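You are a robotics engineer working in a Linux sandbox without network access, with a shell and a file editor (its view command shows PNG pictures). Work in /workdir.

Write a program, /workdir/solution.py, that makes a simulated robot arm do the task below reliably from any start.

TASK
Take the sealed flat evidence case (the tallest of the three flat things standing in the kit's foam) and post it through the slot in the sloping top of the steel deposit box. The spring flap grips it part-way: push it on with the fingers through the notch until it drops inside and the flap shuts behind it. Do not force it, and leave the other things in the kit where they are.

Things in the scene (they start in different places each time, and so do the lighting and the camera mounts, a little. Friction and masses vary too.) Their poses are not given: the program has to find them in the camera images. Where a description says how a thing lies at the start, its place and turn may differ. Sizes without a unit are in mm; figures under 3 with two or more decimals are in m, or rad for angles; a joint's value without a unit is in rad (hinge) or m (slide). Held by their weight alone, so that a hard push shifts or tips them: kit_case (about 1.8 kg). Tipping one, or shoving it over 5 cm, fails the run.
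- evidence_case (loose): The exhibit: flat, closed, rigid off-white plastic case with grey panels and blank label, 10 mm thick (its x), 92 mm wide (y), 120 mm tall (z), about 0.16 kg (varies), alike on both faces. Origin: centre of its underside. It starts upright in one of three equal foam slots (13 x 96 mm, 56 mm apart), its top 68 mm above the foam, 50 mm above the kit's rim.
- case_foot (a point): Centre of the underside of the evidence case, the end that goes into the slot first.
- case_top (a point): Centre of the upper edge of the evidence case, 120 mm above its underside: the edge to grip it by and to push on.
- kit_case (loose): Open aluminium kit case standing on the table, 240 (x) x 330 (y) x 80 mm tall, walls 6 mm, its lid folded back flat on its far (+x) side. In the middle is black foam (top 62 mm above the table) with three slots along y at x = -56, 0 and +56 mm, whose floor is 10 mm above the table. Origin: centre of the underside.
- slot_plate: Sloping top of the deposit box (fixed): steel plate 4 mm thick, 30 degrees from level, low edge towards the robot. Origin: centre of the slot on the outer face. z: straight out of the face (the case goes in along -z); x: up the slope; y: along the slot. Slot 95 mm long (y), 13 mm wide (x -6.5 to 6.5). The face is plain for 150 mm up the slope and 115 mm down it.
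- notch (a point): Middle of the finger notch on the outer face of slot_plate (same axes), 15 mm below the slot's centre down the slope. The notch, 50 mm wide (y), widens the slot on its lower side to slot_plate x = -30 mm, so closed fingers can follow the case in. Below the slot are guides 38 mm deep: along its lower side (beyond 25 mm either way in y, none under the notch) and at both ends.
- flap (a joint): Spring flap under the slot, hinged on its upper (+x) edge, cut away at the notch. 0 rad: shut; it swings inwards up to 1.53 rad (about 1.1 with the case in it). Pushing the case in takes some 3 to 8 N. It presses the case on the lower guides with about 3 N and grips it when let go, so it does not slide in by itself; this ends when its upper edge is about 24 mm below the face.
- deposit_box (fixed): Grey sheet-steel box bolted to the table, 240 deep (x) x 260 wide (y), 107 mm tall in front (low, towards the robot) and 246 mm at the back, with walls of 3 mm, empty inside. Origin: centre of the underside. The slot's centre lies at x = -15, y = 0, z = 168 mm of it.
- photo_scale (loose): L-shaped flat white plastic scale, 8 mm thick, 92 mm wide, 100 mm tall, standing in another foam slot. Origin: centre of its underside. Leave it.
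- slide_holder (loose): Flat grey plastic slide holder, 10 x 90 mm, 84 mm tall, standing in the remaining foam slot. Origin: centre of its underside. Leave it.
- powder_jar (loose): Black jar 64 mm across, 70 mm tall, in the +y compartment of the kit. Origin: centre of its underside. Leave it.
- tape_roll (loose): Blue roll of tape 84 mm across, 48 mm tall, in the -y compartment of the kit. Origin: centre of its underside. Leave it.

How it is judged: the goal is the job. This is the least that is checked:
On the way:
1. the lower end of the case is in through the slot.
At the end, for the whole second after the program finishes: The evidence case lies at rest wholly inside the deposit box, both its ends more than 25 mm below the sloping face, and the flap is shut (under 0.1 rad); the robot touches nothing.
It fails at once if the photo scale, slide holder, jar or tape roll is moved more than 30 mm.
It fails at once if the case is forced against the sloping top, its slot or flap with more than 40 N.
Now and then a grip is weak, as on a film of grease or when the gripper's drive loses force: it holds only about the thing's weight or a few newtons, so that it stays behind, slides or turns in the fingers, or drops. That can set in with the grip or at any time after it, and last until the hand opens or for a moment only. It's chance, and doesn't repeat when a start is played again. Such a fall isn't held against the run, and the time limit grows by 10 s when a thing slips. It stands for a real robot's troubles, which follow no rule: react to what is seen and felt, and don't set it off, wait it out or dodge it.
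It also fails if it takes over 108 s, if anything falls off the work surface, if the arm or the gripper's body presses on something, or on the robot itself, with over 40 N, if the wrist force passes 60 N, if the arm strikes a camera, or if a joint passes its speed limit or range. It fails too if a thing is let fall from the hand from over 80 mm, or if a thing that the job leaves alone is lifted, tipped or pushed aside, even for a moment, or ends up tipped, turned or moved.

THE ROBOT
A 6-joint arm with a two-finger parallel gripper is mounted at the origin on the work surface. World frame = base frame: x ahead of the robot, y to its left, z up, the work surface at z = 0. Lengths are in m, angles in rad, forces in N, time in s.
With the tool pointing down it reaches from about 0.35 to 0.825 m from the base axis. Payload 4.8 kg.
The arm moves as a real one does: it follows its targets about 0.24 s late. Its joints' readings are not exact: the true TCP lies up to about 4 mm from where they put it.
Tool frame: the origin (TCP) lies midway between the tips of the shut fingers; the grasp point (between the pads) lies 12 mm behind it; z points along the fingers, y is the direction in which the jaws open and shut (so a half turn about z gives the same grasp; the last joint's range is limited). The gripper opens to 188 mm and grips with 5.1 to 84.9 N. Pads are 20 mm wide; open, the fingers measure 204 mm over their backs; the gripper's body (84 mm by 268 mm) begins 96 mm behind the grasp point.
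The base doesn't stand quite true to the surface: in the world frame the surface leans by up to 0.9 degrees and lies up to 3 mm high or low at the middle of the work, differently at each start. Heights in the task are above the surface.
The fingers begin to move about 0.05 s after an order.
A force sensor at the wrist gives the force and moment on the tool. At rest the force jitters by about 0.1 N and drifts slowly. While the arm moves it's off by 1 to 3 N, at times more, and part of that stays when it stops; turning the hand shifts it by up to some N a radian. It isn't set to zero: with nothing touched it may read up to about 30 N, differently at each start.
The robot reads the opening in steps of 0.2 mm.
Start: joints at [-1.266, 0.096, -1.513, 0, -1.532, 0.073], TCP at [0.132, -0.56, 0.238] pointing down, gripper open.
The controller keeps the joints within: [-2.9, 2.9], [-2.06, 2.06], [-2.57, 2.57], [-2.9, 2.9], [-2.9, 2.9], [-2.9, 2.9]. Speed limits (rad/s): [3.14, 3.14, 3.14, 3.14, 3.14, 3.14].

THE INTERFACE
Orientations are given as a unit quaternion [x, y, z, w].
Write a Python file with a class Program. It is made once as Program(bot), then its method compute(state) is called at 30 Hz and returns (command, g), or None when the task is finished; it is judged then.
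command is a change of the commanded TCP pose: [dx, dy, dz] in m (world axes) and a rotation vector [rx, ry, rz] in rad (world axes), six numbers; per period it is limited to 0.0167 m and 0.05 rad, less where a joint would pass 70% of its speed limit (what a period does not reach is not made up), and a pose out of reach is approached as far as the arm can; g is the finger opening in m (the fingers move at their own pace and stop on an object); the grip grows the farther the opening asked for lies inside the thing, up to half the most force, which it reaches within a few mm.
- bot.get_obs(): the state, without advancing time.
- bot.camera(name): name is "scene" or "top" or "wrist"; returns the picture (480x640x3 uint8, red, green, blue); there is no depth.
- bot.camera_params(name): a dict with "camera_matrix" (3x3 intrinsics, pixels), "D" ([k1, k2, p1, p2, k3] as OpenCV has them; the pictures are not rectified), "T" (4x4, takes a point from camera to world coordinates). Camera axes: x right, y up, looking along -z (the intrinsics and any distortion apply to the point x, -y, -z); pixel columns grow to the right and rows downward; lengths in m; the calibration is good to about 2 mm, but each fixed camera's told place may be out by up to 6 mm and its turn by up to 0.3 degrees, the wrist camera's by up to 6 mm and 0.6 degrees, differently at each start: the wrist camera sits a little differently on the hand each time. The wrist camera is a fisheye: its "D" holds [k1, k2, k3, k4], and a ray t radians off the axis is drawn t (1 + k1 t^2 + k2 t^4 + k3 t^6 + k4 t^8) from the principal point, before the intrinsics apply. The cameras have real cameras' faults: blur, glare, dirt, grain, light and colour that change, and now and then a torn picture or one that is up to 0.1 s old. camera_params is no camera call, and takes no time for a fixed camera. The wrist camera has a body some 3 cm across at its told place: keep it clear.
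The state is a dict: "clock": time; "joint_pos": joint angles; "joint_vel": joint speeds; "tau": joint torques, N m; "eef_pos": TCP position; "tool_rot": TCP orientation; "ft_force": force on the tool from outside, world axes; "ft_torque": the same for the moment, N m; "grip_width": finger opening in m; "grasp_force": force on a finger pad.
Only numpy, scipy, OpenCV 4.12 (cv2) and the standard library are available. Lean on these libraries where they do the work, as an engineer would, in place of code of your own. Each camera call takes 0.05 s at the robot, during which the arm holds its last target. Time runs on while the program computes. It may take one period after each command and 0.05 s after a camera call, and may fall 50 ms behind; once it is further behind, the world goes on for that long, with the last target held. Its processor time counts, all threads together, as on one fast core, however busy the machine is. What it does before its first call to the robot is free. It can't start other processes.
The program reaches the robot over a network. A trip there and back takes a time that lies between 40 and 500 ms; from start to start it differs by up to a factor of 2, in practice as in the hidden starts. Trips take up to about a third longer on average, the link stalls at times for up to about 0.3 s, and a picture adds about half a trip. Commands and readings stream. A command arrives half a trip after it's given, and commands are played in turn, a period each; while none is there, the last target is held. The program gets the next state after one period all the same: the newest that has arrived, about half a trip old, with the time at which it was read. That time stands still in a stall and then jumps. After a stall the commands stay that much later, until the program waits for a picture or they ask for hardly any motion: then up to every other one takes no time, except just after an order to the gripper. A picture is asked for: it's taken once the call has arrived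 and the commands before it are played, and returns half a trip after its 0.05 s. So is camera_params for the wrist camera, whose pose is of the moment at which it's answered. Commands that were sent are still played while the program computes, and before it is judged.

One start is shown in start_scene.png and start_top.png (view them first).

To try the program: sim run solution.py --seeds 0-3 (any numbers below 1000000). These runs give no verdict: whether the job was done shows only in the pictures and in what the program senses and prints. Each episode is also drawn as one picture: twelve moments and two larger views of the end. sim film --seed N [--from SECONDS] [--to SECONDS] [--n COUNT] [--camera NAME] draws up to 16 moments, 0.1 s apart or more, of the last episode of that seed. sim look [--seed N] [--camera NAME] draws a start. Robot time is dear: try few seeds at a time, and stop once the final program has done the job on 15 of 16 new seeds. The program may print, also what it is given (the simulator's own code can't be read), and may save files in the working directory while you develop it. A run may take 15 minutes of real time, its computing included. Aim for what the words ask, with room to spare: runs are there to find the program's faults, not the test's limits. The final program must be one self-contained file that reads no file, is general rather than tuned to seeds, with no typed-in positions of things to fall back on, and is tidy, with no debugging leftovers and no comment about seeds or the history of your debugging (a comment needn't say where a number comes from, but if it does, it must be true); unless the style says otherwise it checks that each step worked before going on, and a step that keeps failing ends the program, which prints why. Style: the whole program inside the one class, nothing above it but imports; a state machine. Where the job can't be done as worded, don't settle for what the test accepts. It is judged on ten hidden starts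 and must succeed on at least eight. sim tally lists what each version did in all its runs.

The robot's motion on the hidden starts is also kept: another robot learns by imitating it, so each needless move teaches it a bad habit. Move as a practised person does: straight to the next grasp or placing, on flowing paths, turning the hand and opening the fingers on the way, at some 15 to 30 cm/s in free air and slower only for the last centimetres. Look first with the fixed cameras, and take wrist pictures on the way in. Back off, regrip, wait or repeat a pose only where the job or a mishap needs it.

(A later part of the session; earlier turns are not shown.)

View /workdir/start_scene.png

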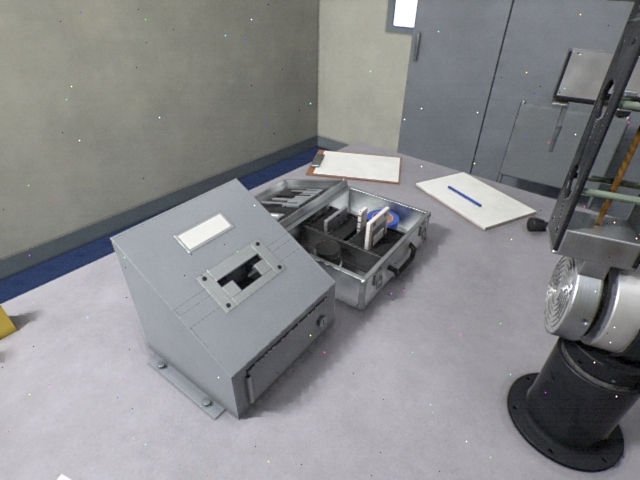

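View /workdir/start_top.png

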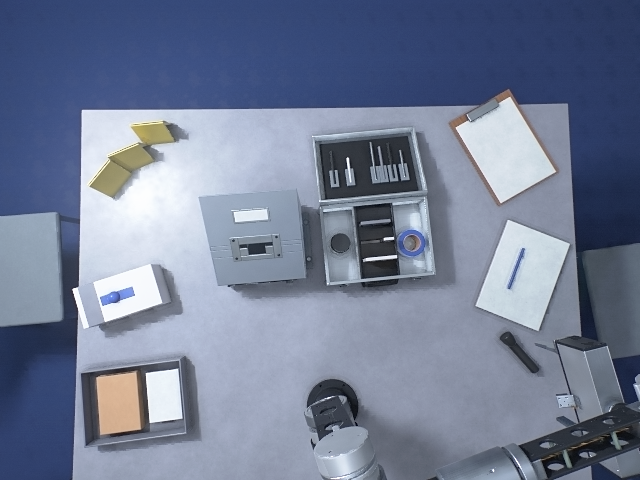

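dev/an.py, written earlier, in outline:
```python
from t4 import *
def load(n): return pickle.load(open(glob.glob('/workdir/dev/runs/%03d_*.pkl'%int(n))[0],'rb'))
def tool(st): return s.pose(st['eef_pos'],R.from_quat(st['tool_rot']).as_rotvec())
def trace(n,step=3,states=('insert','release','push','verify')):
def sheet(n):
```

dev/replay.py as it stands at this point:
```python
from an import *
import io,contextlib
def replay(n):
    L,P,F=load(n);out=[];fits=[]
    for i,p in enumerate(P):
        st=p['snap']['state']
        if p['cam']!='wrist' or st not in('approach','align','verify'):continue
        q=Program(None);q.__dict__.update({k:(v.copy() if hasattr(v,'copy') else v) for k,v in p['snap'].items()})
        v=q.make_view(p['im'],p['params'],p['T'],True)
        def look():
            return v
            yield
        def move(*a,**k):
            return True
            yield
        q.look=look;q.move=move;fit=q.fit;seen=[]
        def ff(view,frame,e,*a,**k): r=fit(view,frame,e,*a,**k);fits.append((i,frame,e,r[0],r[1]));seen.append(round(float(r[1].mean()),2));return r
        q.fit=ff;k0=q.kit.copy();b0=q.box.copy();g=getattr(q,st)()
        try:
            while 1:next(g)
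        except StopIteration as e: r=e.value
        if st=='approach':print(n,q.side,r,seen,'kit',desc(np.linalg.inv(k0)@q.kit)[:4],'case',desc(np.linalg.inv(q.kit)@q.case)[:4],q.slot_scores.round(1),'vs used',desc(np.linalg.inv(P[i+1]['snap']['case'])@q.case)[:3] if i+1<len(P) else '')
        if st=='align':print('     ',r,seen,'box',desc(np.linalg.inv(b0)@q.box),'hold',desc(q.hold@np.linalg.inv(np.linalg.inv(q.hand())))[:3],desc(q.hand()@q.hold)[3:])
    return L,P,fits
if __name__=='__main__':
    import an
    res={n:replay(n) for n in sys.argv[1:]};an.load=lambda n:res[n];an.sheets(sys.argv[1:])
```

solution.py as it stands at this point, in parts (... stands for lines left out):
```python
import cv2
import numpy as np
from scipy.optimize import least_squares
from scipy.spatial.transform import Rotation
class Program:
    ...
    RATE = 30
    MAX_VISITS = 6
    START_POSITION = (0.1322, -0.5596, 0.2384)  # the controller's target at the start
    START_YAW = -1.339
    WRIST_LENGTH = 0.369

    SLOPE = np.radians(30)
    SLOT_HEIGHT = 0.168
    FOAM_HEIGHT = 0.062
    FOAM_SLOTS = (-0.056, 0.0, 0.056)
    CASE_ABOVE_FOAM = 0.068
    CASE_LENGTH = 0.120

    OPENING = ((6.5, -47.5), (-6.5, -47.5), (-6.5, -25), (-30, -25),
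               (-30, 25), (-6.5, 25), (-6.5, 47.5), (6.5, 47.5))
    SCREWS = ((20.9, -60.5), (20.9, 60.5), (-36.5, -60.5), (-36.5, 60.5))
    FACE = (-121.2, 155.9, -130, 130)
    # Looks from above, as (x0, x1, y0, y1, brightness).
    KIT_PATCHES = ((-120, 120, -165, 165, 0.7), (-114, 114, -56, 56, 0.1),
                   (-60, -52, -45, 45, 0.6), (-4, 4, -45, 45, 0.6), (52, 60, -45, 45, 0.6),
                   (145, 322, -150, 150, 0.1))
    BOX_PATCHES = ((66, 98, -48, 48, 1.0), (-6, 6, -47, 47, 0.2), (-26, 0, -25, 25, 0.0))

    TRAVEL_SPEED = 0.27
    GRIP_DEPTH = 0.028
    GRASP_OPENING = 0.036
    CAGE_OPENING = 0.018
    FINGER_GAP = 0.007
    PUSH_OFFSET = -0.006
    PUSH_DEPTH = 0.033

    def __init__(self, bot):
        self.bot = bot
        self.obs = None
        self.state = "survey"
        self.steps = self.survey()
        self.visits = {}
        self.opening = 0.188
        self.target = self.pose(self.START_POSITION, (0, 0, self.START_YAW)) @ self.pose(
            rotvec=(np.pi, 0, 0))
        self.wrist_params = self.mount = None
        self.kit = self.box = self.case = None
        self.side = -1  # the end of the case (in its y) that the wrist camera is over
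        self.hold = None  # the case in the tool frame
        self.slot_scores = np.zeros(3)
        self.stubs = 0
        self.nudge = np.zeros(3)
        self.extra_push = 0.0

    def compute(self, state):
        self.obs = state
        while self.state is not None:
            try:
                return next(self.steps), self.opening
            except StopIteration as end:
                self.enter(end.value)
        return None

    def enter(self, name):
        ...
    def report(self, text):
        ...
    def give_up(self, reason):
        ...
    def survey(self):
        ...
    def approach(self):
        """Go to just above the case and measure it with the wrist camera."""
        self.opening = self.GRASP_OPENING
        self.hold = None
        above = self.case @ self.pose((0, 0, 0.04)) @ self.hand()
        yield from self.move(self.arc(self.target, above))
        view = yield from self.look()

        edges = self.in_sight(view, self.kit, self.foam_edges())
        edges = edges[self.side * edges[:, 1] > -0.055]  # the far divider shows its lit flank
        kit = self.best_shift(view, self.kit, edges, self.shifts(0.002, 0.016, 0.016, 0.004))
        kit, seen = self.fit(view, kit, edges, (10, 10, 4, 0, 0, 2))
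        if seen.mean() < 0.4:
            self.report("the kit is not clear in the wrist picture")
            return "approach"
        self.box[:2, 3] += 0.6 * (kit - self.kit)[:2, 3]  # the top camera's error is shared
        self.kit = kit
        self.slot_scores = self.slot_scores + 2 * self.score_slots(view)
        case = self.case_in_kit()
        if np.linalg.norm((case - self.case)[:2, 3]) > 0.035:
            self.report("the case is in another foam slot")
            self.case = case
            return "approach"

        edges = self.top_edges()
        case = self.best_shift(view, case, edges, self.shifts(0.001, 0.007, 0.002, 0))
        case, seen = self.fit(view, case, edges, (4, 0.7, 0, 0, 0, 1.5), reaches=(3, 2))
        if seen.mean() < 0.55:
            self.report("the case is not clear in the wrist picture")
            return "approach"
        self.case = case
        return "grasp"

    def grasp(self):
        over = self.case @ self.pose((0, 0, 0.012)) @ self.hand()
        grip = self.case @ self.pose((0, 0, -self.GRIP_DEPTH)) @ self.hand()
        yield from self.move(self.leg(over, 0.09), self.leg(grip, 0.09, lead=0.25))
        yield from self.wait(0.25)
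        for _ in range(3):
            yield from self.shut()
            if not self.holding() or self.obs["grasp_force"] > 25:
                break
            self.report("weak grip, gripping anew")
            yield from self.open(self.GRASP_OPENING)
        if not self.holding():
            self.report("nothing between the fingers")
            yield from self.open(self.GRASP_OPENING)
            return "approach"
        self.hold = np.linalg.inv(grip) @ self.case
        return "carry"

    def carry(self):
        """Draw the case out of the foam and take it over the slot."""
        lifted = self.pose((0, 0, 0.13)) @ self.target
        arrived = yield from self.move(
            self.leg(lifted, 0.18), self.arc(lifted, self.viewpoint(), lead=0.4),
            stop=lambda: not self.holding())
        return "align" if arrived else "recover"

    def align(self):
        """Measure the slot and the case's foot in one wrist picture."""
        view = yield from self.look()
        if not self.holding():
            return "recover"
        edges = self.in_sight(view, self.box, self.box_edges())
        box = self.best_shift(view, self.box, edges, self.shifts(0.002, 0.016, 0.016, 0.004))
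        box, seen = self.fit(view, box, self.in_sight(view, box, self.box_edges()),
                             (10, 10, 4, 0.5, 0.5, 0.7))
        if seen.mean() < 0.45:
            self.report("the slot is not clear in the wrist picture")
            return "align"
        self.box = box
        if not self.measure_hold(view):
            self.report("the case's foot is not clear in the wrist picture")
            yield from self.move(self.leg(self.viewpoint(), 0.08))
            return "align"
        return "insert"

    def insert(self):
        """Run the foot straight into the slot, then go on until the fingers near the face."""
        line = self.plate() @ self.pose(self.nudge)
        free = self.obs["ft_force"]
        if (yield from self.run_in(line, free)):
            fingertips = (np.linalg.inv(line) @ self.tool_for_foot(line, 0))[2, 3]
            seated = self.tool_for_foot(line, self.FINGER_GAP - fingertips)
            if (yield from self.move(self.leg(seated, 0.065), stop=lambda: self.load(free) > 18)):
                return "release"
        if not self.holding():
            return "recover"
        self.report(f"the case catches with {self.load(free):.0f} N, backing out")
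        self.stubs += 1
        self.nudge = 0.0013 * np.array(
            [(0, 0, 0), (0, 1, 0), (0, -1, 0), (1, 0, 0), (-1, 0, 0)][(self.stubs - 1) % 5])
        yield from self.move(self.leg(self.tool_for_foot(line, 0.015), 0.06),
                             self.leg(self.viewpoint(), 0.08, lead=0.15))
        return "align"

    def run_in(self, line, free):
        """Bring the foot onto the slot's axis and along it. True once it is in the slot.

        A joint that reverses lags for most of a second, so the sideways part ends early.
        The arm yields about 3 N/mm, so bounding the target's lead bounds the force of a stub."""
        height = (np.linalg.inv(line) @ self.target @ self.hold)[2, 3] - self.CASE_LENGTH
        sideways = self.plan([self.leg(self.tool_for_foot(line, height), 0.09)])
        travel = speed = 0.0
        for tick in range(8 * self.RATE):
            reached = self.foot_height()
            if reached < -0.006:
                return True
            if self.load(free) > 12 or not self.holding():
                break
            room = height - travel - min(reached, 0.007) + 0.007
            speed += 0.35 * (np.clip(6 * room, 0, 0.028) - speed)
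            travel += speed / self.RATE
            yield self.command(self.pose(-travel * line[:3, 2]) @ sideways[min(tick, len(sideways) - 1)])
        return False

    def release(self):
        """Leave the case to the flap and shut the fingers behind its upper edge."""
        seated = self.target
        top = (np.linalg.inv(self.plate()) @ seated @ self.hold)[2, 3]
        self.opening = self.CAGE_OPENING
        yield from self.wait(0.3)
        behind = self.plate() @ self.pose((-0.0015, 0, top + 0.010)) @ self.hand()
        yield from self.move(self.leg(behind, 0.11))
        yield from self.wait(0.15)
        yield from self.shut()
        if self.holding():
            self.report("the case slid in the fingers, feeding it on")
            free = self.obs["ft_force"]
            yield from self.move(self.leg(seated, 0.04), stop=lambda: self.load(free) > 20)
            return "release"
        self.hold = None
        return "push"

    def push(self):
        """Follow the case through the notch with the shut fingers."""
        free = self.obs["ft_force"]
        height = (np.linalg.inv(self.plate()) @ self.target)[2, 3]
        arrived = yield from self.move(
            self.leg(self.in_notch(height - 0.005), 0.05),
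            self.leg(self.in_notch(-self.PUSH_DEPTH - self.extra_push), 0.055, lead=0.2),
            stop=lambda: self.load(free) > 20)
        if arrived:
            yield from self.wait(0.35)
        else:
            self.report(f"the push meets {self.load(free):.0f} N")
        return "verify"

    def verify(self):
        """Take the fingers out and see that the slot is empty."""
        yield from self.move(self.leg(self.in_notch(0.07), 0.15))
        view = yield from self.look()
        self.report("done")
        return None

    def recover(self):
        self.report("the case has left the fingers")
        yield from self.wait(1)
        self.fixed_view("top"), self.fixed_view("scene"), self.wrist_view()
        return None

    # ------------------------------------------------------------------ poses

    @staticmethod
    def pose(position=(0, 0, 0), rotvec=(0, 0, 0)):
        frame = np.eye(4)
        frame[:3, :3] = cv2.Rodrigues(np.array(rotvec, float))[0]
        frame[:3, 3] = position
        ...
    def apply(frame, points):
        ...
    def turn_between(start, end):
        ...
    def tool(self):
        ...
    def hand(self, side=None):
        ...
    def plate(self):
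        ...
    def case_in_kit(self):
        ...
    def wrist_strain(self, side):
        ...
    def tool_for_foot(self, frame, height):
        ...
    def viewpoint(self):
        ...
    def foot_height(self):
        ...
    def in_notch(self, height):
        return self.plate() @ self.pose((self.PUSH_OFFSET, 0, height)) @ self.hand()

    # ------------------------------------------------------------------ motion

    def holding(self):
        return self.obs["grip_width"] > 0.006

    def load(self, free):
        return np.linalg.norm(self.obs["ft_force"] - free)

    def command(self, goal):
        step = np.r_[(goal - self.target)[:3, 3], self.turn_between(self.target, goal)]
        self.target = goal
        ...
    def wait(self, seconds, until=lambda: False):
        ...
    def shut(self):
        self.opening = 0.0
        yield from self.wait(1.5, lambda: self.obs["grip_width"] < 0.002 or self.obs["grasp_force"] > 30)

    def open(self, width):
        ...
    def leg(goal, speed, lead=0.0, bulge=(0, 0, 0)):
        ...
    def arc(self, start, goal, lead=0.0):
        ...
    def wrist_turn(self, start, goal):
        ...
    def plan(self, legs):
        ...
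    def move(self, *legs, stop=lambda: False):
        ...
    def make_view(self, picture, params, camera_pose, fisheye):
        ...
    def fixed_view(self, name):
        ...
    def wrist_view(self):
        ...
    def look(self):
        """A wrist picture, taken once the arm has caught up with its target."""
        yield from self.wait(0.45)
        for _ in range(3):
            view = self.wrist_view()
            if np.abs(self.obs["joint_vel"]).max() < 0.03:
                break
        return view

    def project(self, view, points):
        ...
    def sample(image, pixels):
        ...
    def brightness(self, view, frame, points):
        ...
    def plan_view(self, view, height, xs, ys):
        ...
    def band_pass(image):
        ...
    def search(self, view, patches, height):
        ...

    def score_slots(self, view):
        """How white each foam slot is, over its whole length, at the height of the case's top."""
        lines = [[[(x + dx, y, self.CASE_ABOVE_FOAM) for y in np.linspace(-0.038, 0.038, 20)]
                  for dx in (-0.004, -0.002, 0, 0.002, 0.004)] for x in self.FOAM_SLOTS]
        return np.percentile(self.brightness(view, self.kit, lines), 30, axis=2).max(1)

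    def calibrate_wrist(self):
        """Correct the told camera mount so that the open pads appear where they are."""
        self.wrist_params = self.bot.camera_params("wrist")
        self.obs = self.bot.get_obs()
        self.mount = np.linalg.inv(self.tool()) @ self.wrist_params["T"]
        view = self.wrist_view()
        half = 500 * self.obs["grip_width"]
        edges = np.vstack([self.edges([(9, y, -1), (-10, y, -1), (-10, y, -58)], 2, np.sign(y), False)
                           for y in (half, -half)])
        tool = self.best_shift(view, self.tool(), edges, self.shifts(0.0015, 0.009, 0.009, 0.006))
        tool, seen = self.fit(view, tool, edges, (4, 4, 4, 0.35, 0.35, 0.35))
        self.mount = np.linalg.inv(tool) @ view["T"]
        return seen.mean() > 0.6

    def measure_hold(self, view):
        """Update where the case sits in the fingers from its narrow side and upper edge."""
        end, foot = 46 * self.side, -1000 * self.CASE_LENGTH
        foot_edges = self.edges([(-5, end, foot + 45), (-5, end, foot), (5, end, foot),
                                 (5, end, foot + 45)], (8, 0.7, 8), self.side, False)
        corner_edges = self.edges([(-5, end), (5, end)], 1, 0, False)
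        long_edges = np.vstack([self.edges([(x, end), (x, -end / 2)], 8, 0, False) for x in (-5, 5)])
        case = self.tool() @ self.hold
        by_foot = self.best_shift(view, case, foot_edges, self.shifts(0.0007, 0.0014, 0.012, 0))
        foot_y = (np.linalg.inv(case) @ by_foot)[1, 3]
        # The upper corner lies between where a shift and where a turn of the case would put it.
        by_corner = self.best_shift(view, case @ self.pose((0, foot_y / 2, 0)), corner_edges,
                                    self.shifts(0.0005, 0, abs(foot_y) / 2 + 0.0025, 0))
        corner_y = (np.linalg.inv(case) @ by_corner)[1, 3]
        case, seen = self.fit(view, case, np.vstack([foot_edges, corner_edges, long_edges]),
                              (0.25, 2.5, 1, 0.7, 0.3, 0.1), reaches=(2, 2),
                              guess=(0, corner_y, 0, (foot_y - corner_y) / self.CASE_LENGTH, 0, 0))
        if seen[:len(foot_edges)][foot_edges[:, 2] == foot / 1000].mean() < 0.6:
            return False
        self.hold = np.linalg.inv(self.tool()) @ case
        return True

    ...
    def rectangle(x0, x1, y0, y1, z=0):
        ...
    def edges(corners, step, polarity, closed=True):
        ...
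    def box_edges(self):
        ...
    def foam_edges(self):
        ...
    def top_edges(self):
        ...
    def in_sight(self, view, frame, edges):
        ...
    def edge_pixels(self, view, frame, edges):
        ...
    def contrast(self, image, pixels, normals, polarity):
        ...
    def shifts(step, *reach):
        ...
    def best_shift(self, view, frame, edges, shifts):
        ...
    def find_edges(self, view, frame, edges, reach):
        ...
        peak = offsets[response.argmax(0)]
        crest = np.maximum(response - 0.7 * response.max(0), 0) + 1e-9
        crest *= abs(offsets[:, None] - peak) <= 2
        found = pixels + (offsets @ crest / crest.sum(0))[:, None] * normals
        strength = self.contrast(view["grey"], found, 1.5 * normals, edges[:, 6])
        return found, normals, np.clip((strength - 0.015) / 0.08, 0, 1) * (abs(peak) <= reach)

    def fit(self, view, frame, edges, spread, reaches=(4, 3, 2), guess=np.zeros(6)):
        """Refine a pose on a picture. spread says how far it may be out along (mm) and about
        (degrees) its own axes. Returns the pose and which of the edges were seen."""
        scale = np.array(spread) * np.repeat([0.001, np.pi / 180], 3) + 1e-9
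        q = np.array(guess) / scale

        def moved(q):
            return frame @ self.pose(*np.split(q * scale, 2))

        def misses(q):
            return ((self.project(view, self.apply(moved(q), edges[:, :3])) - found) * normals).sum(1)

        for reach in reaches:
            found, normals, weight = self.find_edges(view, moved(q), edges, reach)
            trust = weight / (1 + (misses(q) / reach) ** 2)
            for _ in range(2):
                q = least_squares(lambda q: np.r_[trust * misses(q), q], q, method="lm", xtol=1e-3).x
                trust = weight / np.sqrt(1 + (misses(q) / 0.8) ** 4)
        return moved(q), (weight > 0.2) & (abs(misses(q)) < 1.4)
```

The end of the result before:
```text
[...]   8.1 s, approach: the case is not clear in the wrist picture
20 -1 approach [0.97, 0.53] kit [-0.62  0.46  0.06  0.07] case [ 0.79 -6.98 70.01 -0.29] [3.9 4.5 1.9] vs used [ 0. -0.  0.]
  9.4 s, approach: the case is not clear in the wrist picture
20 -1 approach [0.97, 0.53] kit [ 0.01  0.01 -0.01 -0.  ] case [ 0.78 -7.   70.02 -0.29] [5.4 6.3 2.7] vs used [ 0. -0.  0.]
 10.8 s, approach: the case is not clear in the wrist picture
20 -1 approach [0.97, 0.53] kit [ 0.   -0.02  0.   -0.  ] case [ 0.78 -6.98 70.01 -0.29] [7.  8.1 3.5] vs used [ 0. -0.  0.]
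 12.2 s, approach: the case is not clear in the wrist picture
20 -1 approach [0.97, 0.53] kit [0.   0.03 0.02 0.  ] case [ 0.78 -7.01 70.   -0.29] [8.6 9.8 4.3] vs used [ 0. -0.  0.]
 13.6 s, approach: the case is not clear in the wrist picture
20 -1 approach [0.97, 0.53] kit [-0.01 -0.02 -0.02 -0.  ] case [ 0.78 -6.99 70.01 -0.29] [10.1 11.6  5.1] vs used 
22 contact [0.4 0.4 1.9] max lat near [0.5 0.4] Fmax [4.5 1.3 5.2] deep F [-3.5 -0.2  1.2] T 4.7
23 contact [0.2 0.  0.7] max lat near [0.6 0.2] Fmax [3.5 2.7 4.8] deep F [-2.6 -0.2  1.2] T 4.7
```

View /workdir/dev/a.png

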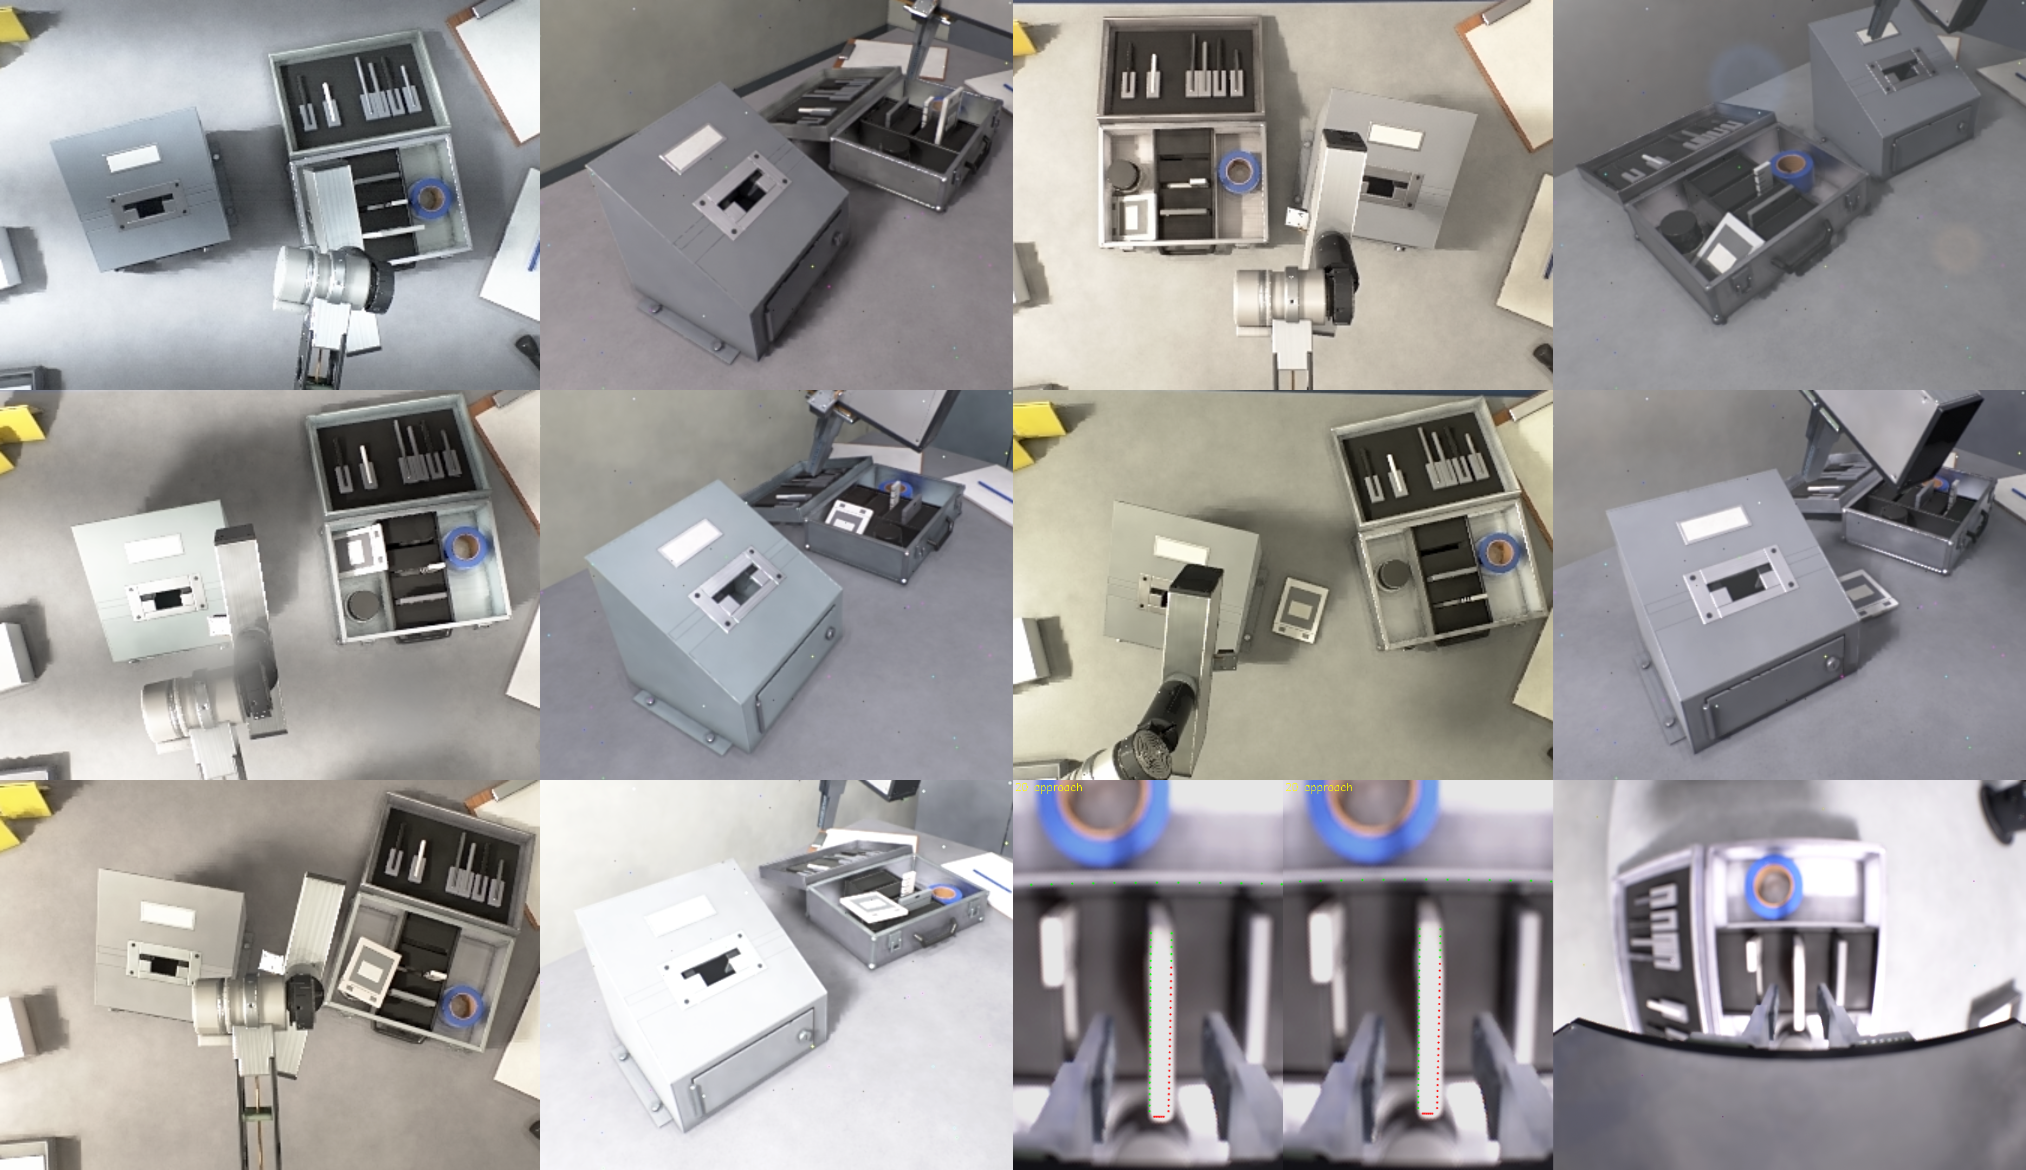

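```bash
cd /workdir; python3 - <<'E'
s=open('solution.py').read()
def rep(a,b):
    global s
    assert s.count(a)==1,a
    s=s.replace(a,b)
def between(a,b,new):
    global s
    i=s.index(a);j=s.index(b,i);s=s[:i]+new+s[j:]
s=s[:s.index("    def fit(self")]+'''    def fit(self, view, frame, edges, spread, bloom=0.0, reaches=(4, 3, 2), guess=(0,) * 6):
        """Refine a pose on a picture. Returns the pose and which of the edges were seen.

        spread: how far the pose may be out along (mm) and about (degrees) its own axes.
        bloom: how many pixels glare may move the edges towards their dark side."""
        scale = np.r_[np.multiply(spread, np.repeat([0.001, np.pi / 180], 3)), bloom] + 1e-9
        q = np.r_[guess, 0] / scale

        def moved(q):
            return frame @ self.pose(*np.split((q * scale)[:6], 2))

        def misses(q):
            pixels = self.project(view, self.apply(moved(q), edges[:, :3]))
            return ((pixels - found) * normals).sum(1) - q[6] * bloom * edges[:, 6]

        for reach in reaches:
            found, normals, weight = self.find_edges(view, moved(q), edges, reach)
            trust = weight / (1 + (misses(q) / reach) ** 2)
            for _ in range(2):
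                q = least_squares(lambda q: np.r_[trust * misses(q), q], q, method="lm", xtol=1e-3).x
                trust = weight / np.sqrt(1 + (misses(q) / 0.8) ** 4)
        return moved(q), (weight > 0.2) & (abs(misses(q)) < 1.4)
'''
rep("(4, 0.7, 0, 0, 0, 1.5), reaches=(3, 2))","(4, 0.7, 0, 0, 0, 1.5), bloom=1, reaches=(4, 3))")
rep("(10, 10, 4, 0.5, 0.5, 0.7))","(10, 10, 3, 0.5, 0.5, 0.7), bloom=0.3)")
rep("reaches=(2, 2),","bloom=0.3, reaches=(2.5, 2.5),")
rep('''        self.slot_scores = self.slot_scores + 2 * self.score_slots(view)
''','''        self.slot_scores += self.score_slots(view)
''')
rep('''            self.report("the case is not clear in the wrist picture")
            return "approach"
''','''            self.report("the case is not clear in the wrist picture")
            self.slot_scores[np.argmax(self.slot_scores)] -= 0.2
            return "approach"
''')
between("    def grasp(self):","    def align(self):",'''    def grasp(self):
        """Come down astride the case's upper edge and shut the fingers."""
        over = self.case @ self.pose((0, 0, 0.012)) @ self.hand()
        grip = self.case @ self.pose((0, 0, -self.GRIP_DEPTH)) @ self.hand()
        legs = [self.leg(over, 0.09)] if self.target[2, 3] > over[2, 3] else []
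        yield from self.move(*legs, self.leg(grip, 0.09, lead=0.25))
        yield from self.wait(0.25)
        yield from self.shut()
        if abs(self.obs["grip_width"] - self.CASE_THICKNESS) > 0.0013:
            self.report("the case is not between the fingers")
            self.slot_scores[np.argmax(self.slot_scores)] -= 1
            yield from self.open(self.GRASP_OPENING)
            return "approach"
        self.hold = np.linalg.inv(grip) @ self.case
        self.may_have_slid = False
        return "carry"

    def carry(self):
        """Draw the case out of the foam and take it over the slot."""
        start = self.target[2, 3]
        lifted = self.pose((0, 0, 0.13)) @ self.target

        def weak_in_foam():
            return not self.firm() and self.target[2, 3] - start < 0.045

        if (yield from self.move(self.leg(lifted, 0.18), self.arc(lifted, self.viewpoint(), lead=0.4),
                                 stop=lambda: weak_in_foam() or not self.holding())):
            return "align"
        if not weak_in_foam():
            return "recover"
        self.report("the grip is weak, taking hold anew")
        self.hold = None
        yield from self.open(self.GRASP_OPENING)
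        return "grasp"

''')
between("        self.report(f\"the case catches","    def run_in",'''        self.report(f"the case catches with {self.load(free):.0f} N, backing out")
        caught_at = self.foot_height()
        if caught_at > 0.003:  # it reaches further out of the fingers than was thought
            self.hold = self.hold @ self.pose((0, 0, -caught_at))
        self.nudge = 0.0013 * np.array(self.NUDGES[(self.visits["insert"] - 1) % len(self.NUDGES)])
        yield from self.move(self.leg(self.tool_for_foot(line, 0.015), 0.07),
                             self.leg(self.viewpoint(), 0.08, lead=0.15))
        return "align"

''')
rep("            room = height - travel - min(reached, 0.007) + 0.007\n","            room = height - travel - min(reached, first_touch) + 0.007\n")
rep('''        travel = speed = 0.0
        for tick in range(8 * self.RATE):
''','''        first_touch = 0.007 + self.may_have_slid * self.GRIP_DEPTH
        travel = speed = 0.0
        for tick in range(10 * self.RATE):
''')
between("        self.opening = self.CAGE_OPENING","        yield from self.shut()\n        if self.holding():",'''        yield from self.wait(0.15)
        self.opening = self.CAGE_OPENING
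        yield from self.wait(0.1)
        behind = self.plate() @ self.pose((-0.0015, 0, top + 0.013)) @ self.hand()
        yield from self.move(self.leg(behind, 0.11))
        yield from self.wait(0.15)
''')
rep("self.leg(self.in_notch(-self.PUSH_DEPTH - self.extra_push), 0.055, lead=0.2),","self.leg(self.in_notch(-depth), 0.06, lead=0.2),")
rep('''        arrived = yield from self.move(
            self.leg(self.in_notch(height - 0.005)''','''        depth = self.PUSH_DEPTH + 0.004 * min(self.visits["push"] - 1, 2)
        arrived = yield from self.move(
            self.leg(self.in_notch(height - 0.005)''')
between('        self.report("done")',"    # ------------------------------------------------------------------ poses",'''        if self.slot_whiteness(view) > 0.3:
            self.report("the case still shows in the slot")
            return "push"
        self.report("the case is in the box and the slot is clear")
        return None

    def recover(self):
        """The fingers are empty. The case can be taken again if it is back in its foam slot."""
        if np.linalg.norm((self.tool() - self.case)[:2, 3]) > 0.04:
            return self.give_up("the case slipped out of the fingers and fell")
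        self.report("the case slipped out of the fingers over its foam slot")
        return "approach"

''')
rep('''    def calibrate_wrist(self):''','''    def slot_whiteness(self, view):
        """Brightness along the slot: 0 is as dark as the notch, 1 as bright as the steel."""
        slot, notch, steel = self.brightness(view, self.plate(), [
            [(x, self.side * y, z) for y in np.linspace(0, 0.02, 12)]
            for x, z in ((-0.0015, -0.015), (-0.018, 0), (0.018, 0))])
        return np.median((slot - notch) / np.maximum(steel - notch, 0.1))

    def calibrate_wrist(self):''')
rep('''    def load(self, free):''','''    def firm(self):
        return self.obs["grasp_force"] > 20

    def load(self, free):''')
rep('''self.obs["grip_width"] < 0.002 or self.obs["grasp_force"] > 30)''','''self.obs["grip_width"] < 0.002 or self.firm())''')
rep('''        self.obs = state
''','''        self.obs = state
        if self.hold is not None and not self.firm():
            self.may_have_slid = True
''')
rep('''        self.stubs = 0
''','''        self.may_have_slid = False
''')
rep('''        self.extra_push = 0.0
''','')
rep('''    CASE_LENGTH = 0.120
''','''    CASE_LENGTH = 0.120
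    CASE_THICKNESS = 0.010
''')
rep('''    PUSH_DEPTH = 0.033
''','''    PUSH_DEPTH = 0.033
    NUDGES = ((0, 0, 0), (0, 1, 0), (0, -1, 0), (1, 0, 0), (-1, 0, 0))  # aims tried after a stub
''')
rep('''                break
        return view
''','''                break
        if np.linalg.norm((self.tool() - self.target)[:3, 3]) > 0.003:
            self.target = self.tool()  # the controller has not followed every command
        return view
''')
open('solution.py','w').write(s)
E
cd dev; python3 - <<'E'
import re
s=open('replay.py').read()
s=s.replace("        if st=='approach'","        if st=='verify':print('      white %.2f'%q.slot_whiteness(v))\n        if st=='approach'",1).replace("q.look=look","q.report=lambda t:0;q.look=look")
open('replay.py','w').write(s)
E
python3 replay.py $(seq 0 24) | awk '!s[substr($0,1,12)]++ || /white|insert/' | cut -c1-170
```

```bash
cd /workdir; mkdir -p dev/looks; for s in $(seq 100 147); do f=$(sim look --seed $s --camera top | sed 's/picture: //'); mv $f dev/looks/top_$s.png; f=$(sim look --seed $s --camera wrist | sed 's/picture: //'); mv $f dev/looks/wrist_$s.png; done; cd dev; python3 - <<'E'
from an import *
for n in range(0,12):
    L,P,F=load(n);p=P[1];print(desc(p['snap']['mount']),desc(np.linalg.inv(p['snap']['mount'])@P[2]['snap']['mount']),F[2][4].mean().round(2),p['params']['camera_matrix'][:2].ravel())
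E
```

```text
0 1 grasp [0.92, 1.0] kit [  5.68 -10.3   -0.95  -0.31] case [-55.31  -1.84  68.     0.53] [2.1 0.4 0.9] vs used [ 0.01 -0.03 -1.41]
      insert [0.98, 0.75] box [ 1.31 -2.32  1.52  0.24  0.4   0.26] hold [ -1.43   0.05 -27.96] [-0.    0.01  0.26]
      white 0.01
1 1 grasp [0.97, 1.0] kit [-4.92  0.07  4.75  0.39] case [ 0.2  -0.55 68.   -0.1 ] [1.2 1.9 0.7] vs used [ 0.01 -5.74 -1.8 ]
      insert [0.9, 0.78] box [ 0.09 -3.12  2.5   0.2  -0.26  0.26] hold [ -8.27   0.12 -28.31] [0.01 0.11 1.04]
      white -0.01
2 1 grasp [0.95, 1.0] kit [ 2.22  2.66 -0.69  0.28] case [-57.53   1.85  68.    -0.05] [2.1 0.9 0.3] vs used [-0.15 -1.   -1.84]
      insert [0.74, 0.81] box [-0.61  1.29 -2.71 -0.55 -0.35  0.19] hold [ -3.48   0.18 -27.99] [-0.    0.01  0.36]
      insert [0.76, 0.75] box [-0.5  -1.26  1.1  -0.05  0.03  0.2 ] hold [ -4.2    0.22 -28.15] [0.   0.06 2.52]
      white -0.00
3 1 grasp [0.99, 1.0] kit [ 3.63  0.93 -1.84  0.23] case [56.69  0.24 68.   -0.01] [0.4 1.2 2.1] vs used [ 0.35 -0.95 -1.8 ]
      insert [0.9, 0.86] box [-2.87  0.4   2.73  0.23 -0.02  0.76] hold [ -3.53  -0.02 -28.06] [-0.   -0.03  1.04]
      insert [0.89, 0.86] box [-0.89 -0.89  2.54 -0.25 -0.15  0.1 ] hold [ -3.52  -0.1  -28.  ] [ 0.01 -0.02  1.04]
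      insert [0.97, 0.86] box [ 0.76 -0.08 -1.23  0.26  0.22  0.25] hold [ -3.51  -0.08 -28.01] [ 0.01 -0.03  1.03]
      insert [0.93, 0.86] box [ 0.54 -0.1  -0.32  0.26  0.22  0.39] hold [ -3.52  -0.09 -28.  ] [ 0.01 -0.02  1.03]
      insert [0.91, 0.86] box [ 0.42 -0.03 -0.04  0.17  0.29  0.2 ] hold [ -3.48  -0.11 -27.99] [ 0.01 -0.02  1.01]
      insert [0.9, 0.86] box [ 0.29 -0.16  0.14  0.14  0.29  0.11] hold [ -3.45  -0.1  -27.99] [ 0.01 -0.02  1.  ]
4 -1 grasp [0.97, 1.0] kit [-5.61  0.5   1.05  0.07] case [-0.2   0.91 68.   -0.05] [0.8 2.2 1.3] vs used [-0.07  0.94 -1.64]
      insert [0.98, 0.83] box [-1.11 -0.82 -0.78  0.05  0.02  0.48] hold [ -1.18  -0.15 -27.78] [ 0.   -0.03  0.21]
      white -0.00
5 -1 grasp [0.97, 1.0] kit [4.94 3.53 1.9  0.42] case [ 0.35  1.3  68.   -0.07] [1.2 2.1 0.5] vs used [ 0.02  0.82 -1.9 ]
      insert [0.92, 0.81] box [ 3.72 -0.15  4.77  0.01  0.17 -0.17] hold [ -1.12  -0.01 -27.93] [-0.   0.  -0.4]
      insert [0.9, 0.78] box [-0.29  0.27 -0.03  0.01  0.05 -0.27] hold [ -1.09  -0.01 -27.93] [-0.    0.01 -0.37]
      insert [0.91, 0.81] box [-0.11 -0.36 -0.26 -0.12 -0.01 -0.21] hold [ -1.05  -0.01 -27.92] [-0.   -0.   -0.35]
      insert [0.9, 0.78] box [ 0.14 -0.04  0.15  0.04 -0.05 -0.02] hold [ -1.03  -0.01 -27.91] [-0.   -0.   -0.33]
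      insert [0.9, 0.78] box [-0.36 -0.07 -0.1   0.12 -0.13  0.01] hold [ -1.03  -0.01 -27.91] [-0.    0.   -0.34]
      insert [0.91, 0.78] box [-0.02 -0.17  0.63  0.03 -0.11 -0.02] hold [ -1.05  -0.01 -27.92] [-0.    0.   -0.34]
6 -1 grasp [0.93, 1.0] kit [ 3.58  5.62  0.48 -0.44] case [ 0.63  2.16 68.    0.3 ] [0.6 1.9 1.3] vs used [-0.    0.98 -1.63]
      insert [0.78, 0.97] box [ 0.84  0.64  3.53 -0.42  0.08 -0.14] hold [ -0.45   0.02 -27.91] [ 0.01  0.03 -0.04]
      white 0.49
7 -1 grasp [0.97, 1.0] kit [ 3.49  1.78 -0.07 -0.14] case [-57.08  -0.2   68.    -0.09] [2.1 1.  0.4] vs used [ 0.28  0.99 -1.86]
      insert [0.9, 0.86] box [ 1.23  3.19  4.65 -0.43 -0.45  0.32] hold [ -2.21  -0.1  -27.84] [ 0.   -0.07  0.3 ]
      white -0.00
8 -1 grasp [0.97, 1.0] kit [-1.36  4.81 -1.    0.16] case [ 0.46  1.3  68.   -0.06] [0.6 2.3 1.3] vs used [ 0.    0.83 -1.8 ]
      insert [0.93, 0.83] box [ 2.18  2.    2.14  0.06  0.21 -0.11] hold [ -1.39   0.   -27.85] [-0.    0.   -0.23]
      insert [0.93, 0.81] box [-1.13 -0.06 -0.23 -0.01  0.05  0.01] hold [ -1.37   0.05 -27.67] [-0.01 -0.04 -0.24]
      white -0.10
9 -1 grasp [0.97, 1.0] kit [-4.9  -2.2   0.19 -0.16] case [ 1.15  0.94 68.    0.22] [0.6 2.  1.5] vs used [-0.11  0.95 -1.76]
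      insert [0.87, 0.78] box [-3.24  3.36 -0.41  0.21  0.68  0.12] hold [ -2.71  -0.13 -28.05] [ 0.02 -0.05 -0.49]
      white -0.09
10 -1 grasp [0.97, 1.0] kit [4.83 3.62 1.83 0.49] case [ 0.35  1.29 68.   -0.05] [1.2 2.1 0.5] vs used [-0.  0.  0.]
      insert [0.98, 0.86] box [ 4.01 -0.11  4.62 -0.06  0.27 -0.28] hold [ -0.46  -0.06 -27.86] [-0.   -0.01 -0.47]
      white 0.95
11 1 grasp [0.96, 1.0] kit [ 2.19  2.67 -0.77  0.22] case [-57.52   1.81  68.    -0.  ] [2.1 0.9 0.3] vs used [-0.09  0.   -0.  ]
      insert [0.8, 0.86] box [-0.59  1.25 -2.75 -0.52 -0.33  0.14] hold [ -2.72   0.17 -27.99] [0.   0.03 0.41]
      white 0.00
12 -1 grasp [0.97, 1.0] kit [-1.39  4.83 -1.08  0.18] case [ 0.43  1.33 68.   -0.06] [0.6 2.3 1.3] vs used [ 0. -0.  0.]
      insert [0.94, 0.89] box [ 2.27  2.17  2.13 -0.01  0.21 -0.11] hold [ -0.68  -0.04 -27.8 ] [-0.    0.01 -0.3 ]
      white -0.13
13 -1 grasp [0.97, 1.0] kit [0.15 2.56 1.79 0.17] case [ 0.47  1.8  68.    0.01] [1.3 2.  0.6] vs used [0. 0. 0.]
      insert [0.86, 0.86] box [ 2.28 -0.48  0.81  0.01  0.2   0.33] hold [  0.19  -0.07 -27.89] [-0.    0.03  0.13]
      white 0.00
14 1 grasp [0.97, 1.0] kit [ 6.91  8.75 -4.85 -0.32] case [55.16 -1.4  68.   -0.04] [1.  1.  1.8] vs used [ 0. -0. -0.]
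      insert [0.9, 0.83] box [ 2.08 -3.43 -0.7  -0.05 -0.75 -0.18] hold [ -1.74   0.14 -28.  ] [-0.    0.01  0.63]
      white 0.09
15 1 grasp [0.99, 1.0] kit [-2.11 -1.73 -0.73  0.3 ] case [-55.75  -0.92  68.     0.2 ] [2.1 0.5 0.7] vs used [-0. -0. -0.]
      insert [0.9, 0.78] box [-2.37 -2.24  2.17  0.27  0.21  0.45] hold [ -2.75  -0.04 -27.95] [0.   0.02 0.85]
      white -0.12
16 1 grasp [0.99, 1.0] kit [ 1.83 -3.63  4.33 -0.57] case [-0.4   0.14 68.    0.56] [0.4 2.  0.9] vs used [-0.04  0.    0.  ]
17 -1 grasp [0.97, 1.0] kit [ 4.04  5.24  5.18 -0.02] case [-57.08   0.8   68.    -0.16] [2.2 0.6 0.6] vs used [-0.02  0.   -0.  ]
18 -1 grasp [0.88, 0.91] kit [-5.24 -4.57  1.29 -0.04] case [57.43 -1.81 68.    0.03] [0.8 0.5 2.2] vs used [0.12 0.   0.  ]
19 -1 grasp [0.99, 1.0] kit [3.77 0.91 0.48 0.27] case [56.93  0.84 68.   -0.05] [0.8 0.6 2.2] vs used [-0.01 -0.    0.  ]
20 -1 grasp [0.97, 0.86] kit [-0.21  6.52 -2.07  0.22] case [-1.4   3.04 68.   -0.02] [1.5 1.9 0.8] vs used [-1.61  9.55 -2.07]
21 1 grasp [0.94, 1.0] kit [ 3.74 -9.19 -3.59 -0.05] case [55.73 -2.77 68.    0.17] [0.9 1.3 2. ] vs used [-0.02 -0.   -0.  ]
22 -1 grasp [0.97, 1.0] kit [ 5.32  5.32 -0.04 -0.32] case [ 0.33  1.67 68.    0.14] [0.7 2.2 1.3] vs used [ 0. -0.  0.]
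      insert [0.96, 0.83] box [ 2.27 -1.87  3.85 -0.33  0.36 -0.2 ] hold [ -0.49  -0.02 -27.98] [-0.    0.06 -0.66]
      white -0.06
23 -1 grasp [0.97, 1.0] kit [ 6.86 -1.03 -3.67  0.23] case [-0.14  1.22 68.   -0.1 ] [0.5 2.1 1.3] vs used [-0. -0.  0.]
      insert [0.77, 0.89] box [ 6.48 -0.38  0.03 -0.15 -0.29 -0.13] hold [  0.47   0.15 -27.82] [-0.01  0.03 -0.24]
      white 0.09
24 -1 grasp [0.9, 1.0] kit [-5.41  0.69 -1.89  0.44] case [55.84  2.78 68.   -0.2 ] [0.9 0.5 1.9] vs used [-0.  0. -0.]
```

```text
[  69.93   -4.76 -200.57   90.03    0.05  167.16] [ 4.58  2.24  0.56 -0.23 -0.1   0.07] 1.0 [299.452   0.    323.8     0.    299.64  224.608]
[  69.93   -4.75 -200.57   90.03    0.06  167.16] [-1.15  3.47 -0.25 -0.34 -0.21  0.01] 1.0 [299.452   0.    323.8     0.    299.64  224.608]
[  69.92   -4.75 -200.64   90.03    0.06  167.17] [ 0.51 -0.03 -1.8  -0.15 -0.13  0.08] 1.0 [299.452   0.    323.8     0.    299.64  224.608]
[  69.91   -4.73 -200.58   90.03    0.06  167.16] [-0.31 -5.02  2.18  0.16  0.11  0.06] 1.0 [299.452   0.    323.8     0.    299.64  224.608]
[  69.91   -4.75 -200.57   90.03    0.06  167.16] [0.06 3.74 2.6  0.24 0.14 0.03] 1.0 [299.452   0.    323.8     0.    299.64  224.608]
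[  69.93   -4.75 -200.54   90.03    0.06  167.16] [ 0.67 -2.82  4.87 -0.35 -0.05  0.12] 1.0 [299.452   0.    323.8     0.    299.64  224.608]
[  69.93   -4.76 -200.56   90.03    0.06  167.16] [-0.76  1.2  -3.46 -0.21 -0.01  0.04] 1.0 [299.452   0.    323.8     0.    299.64  224.608]
[  69.94   -4.76 -200.56   90.03    0.06  167.16] [ 2.37  0.22 -0.5  -0.23  0.03  0.14] 1.0 [299.452   0.    323.8     0.    299.64  224.608]
[  69.91   -4.75 -200.58   90.03    0.06  167.16] [ 2.93  1.55 -0.16  0.34  0.14  0.06] 1.0 [299.452   0.    323.8     0.    299.64  224.608]
[  69.91   -4.76 -200.53   90.03    0.05  167.16] [-1.74  0.54 -0.95  0.04  0.03 -0.16] 1.0 [299.452   0.    323.8     0.    299.64  224.608]
[  69.93   -4.75 -200.54   90.03    0.06  167.16] [ 0.67 -2.82  4.77 -0.35 -0.05  0.11] 1.0 [299.452   0.    323.8     0.    299.64  224.608]
[  69.92   -4.75 -200.64   90.03    0.06  167.17] [ 0.52 -0.03 -1.9  -0.15 -0.13  0.07] 1.0 [299.452   0.    323.8     0.    299.64  224.608]
```

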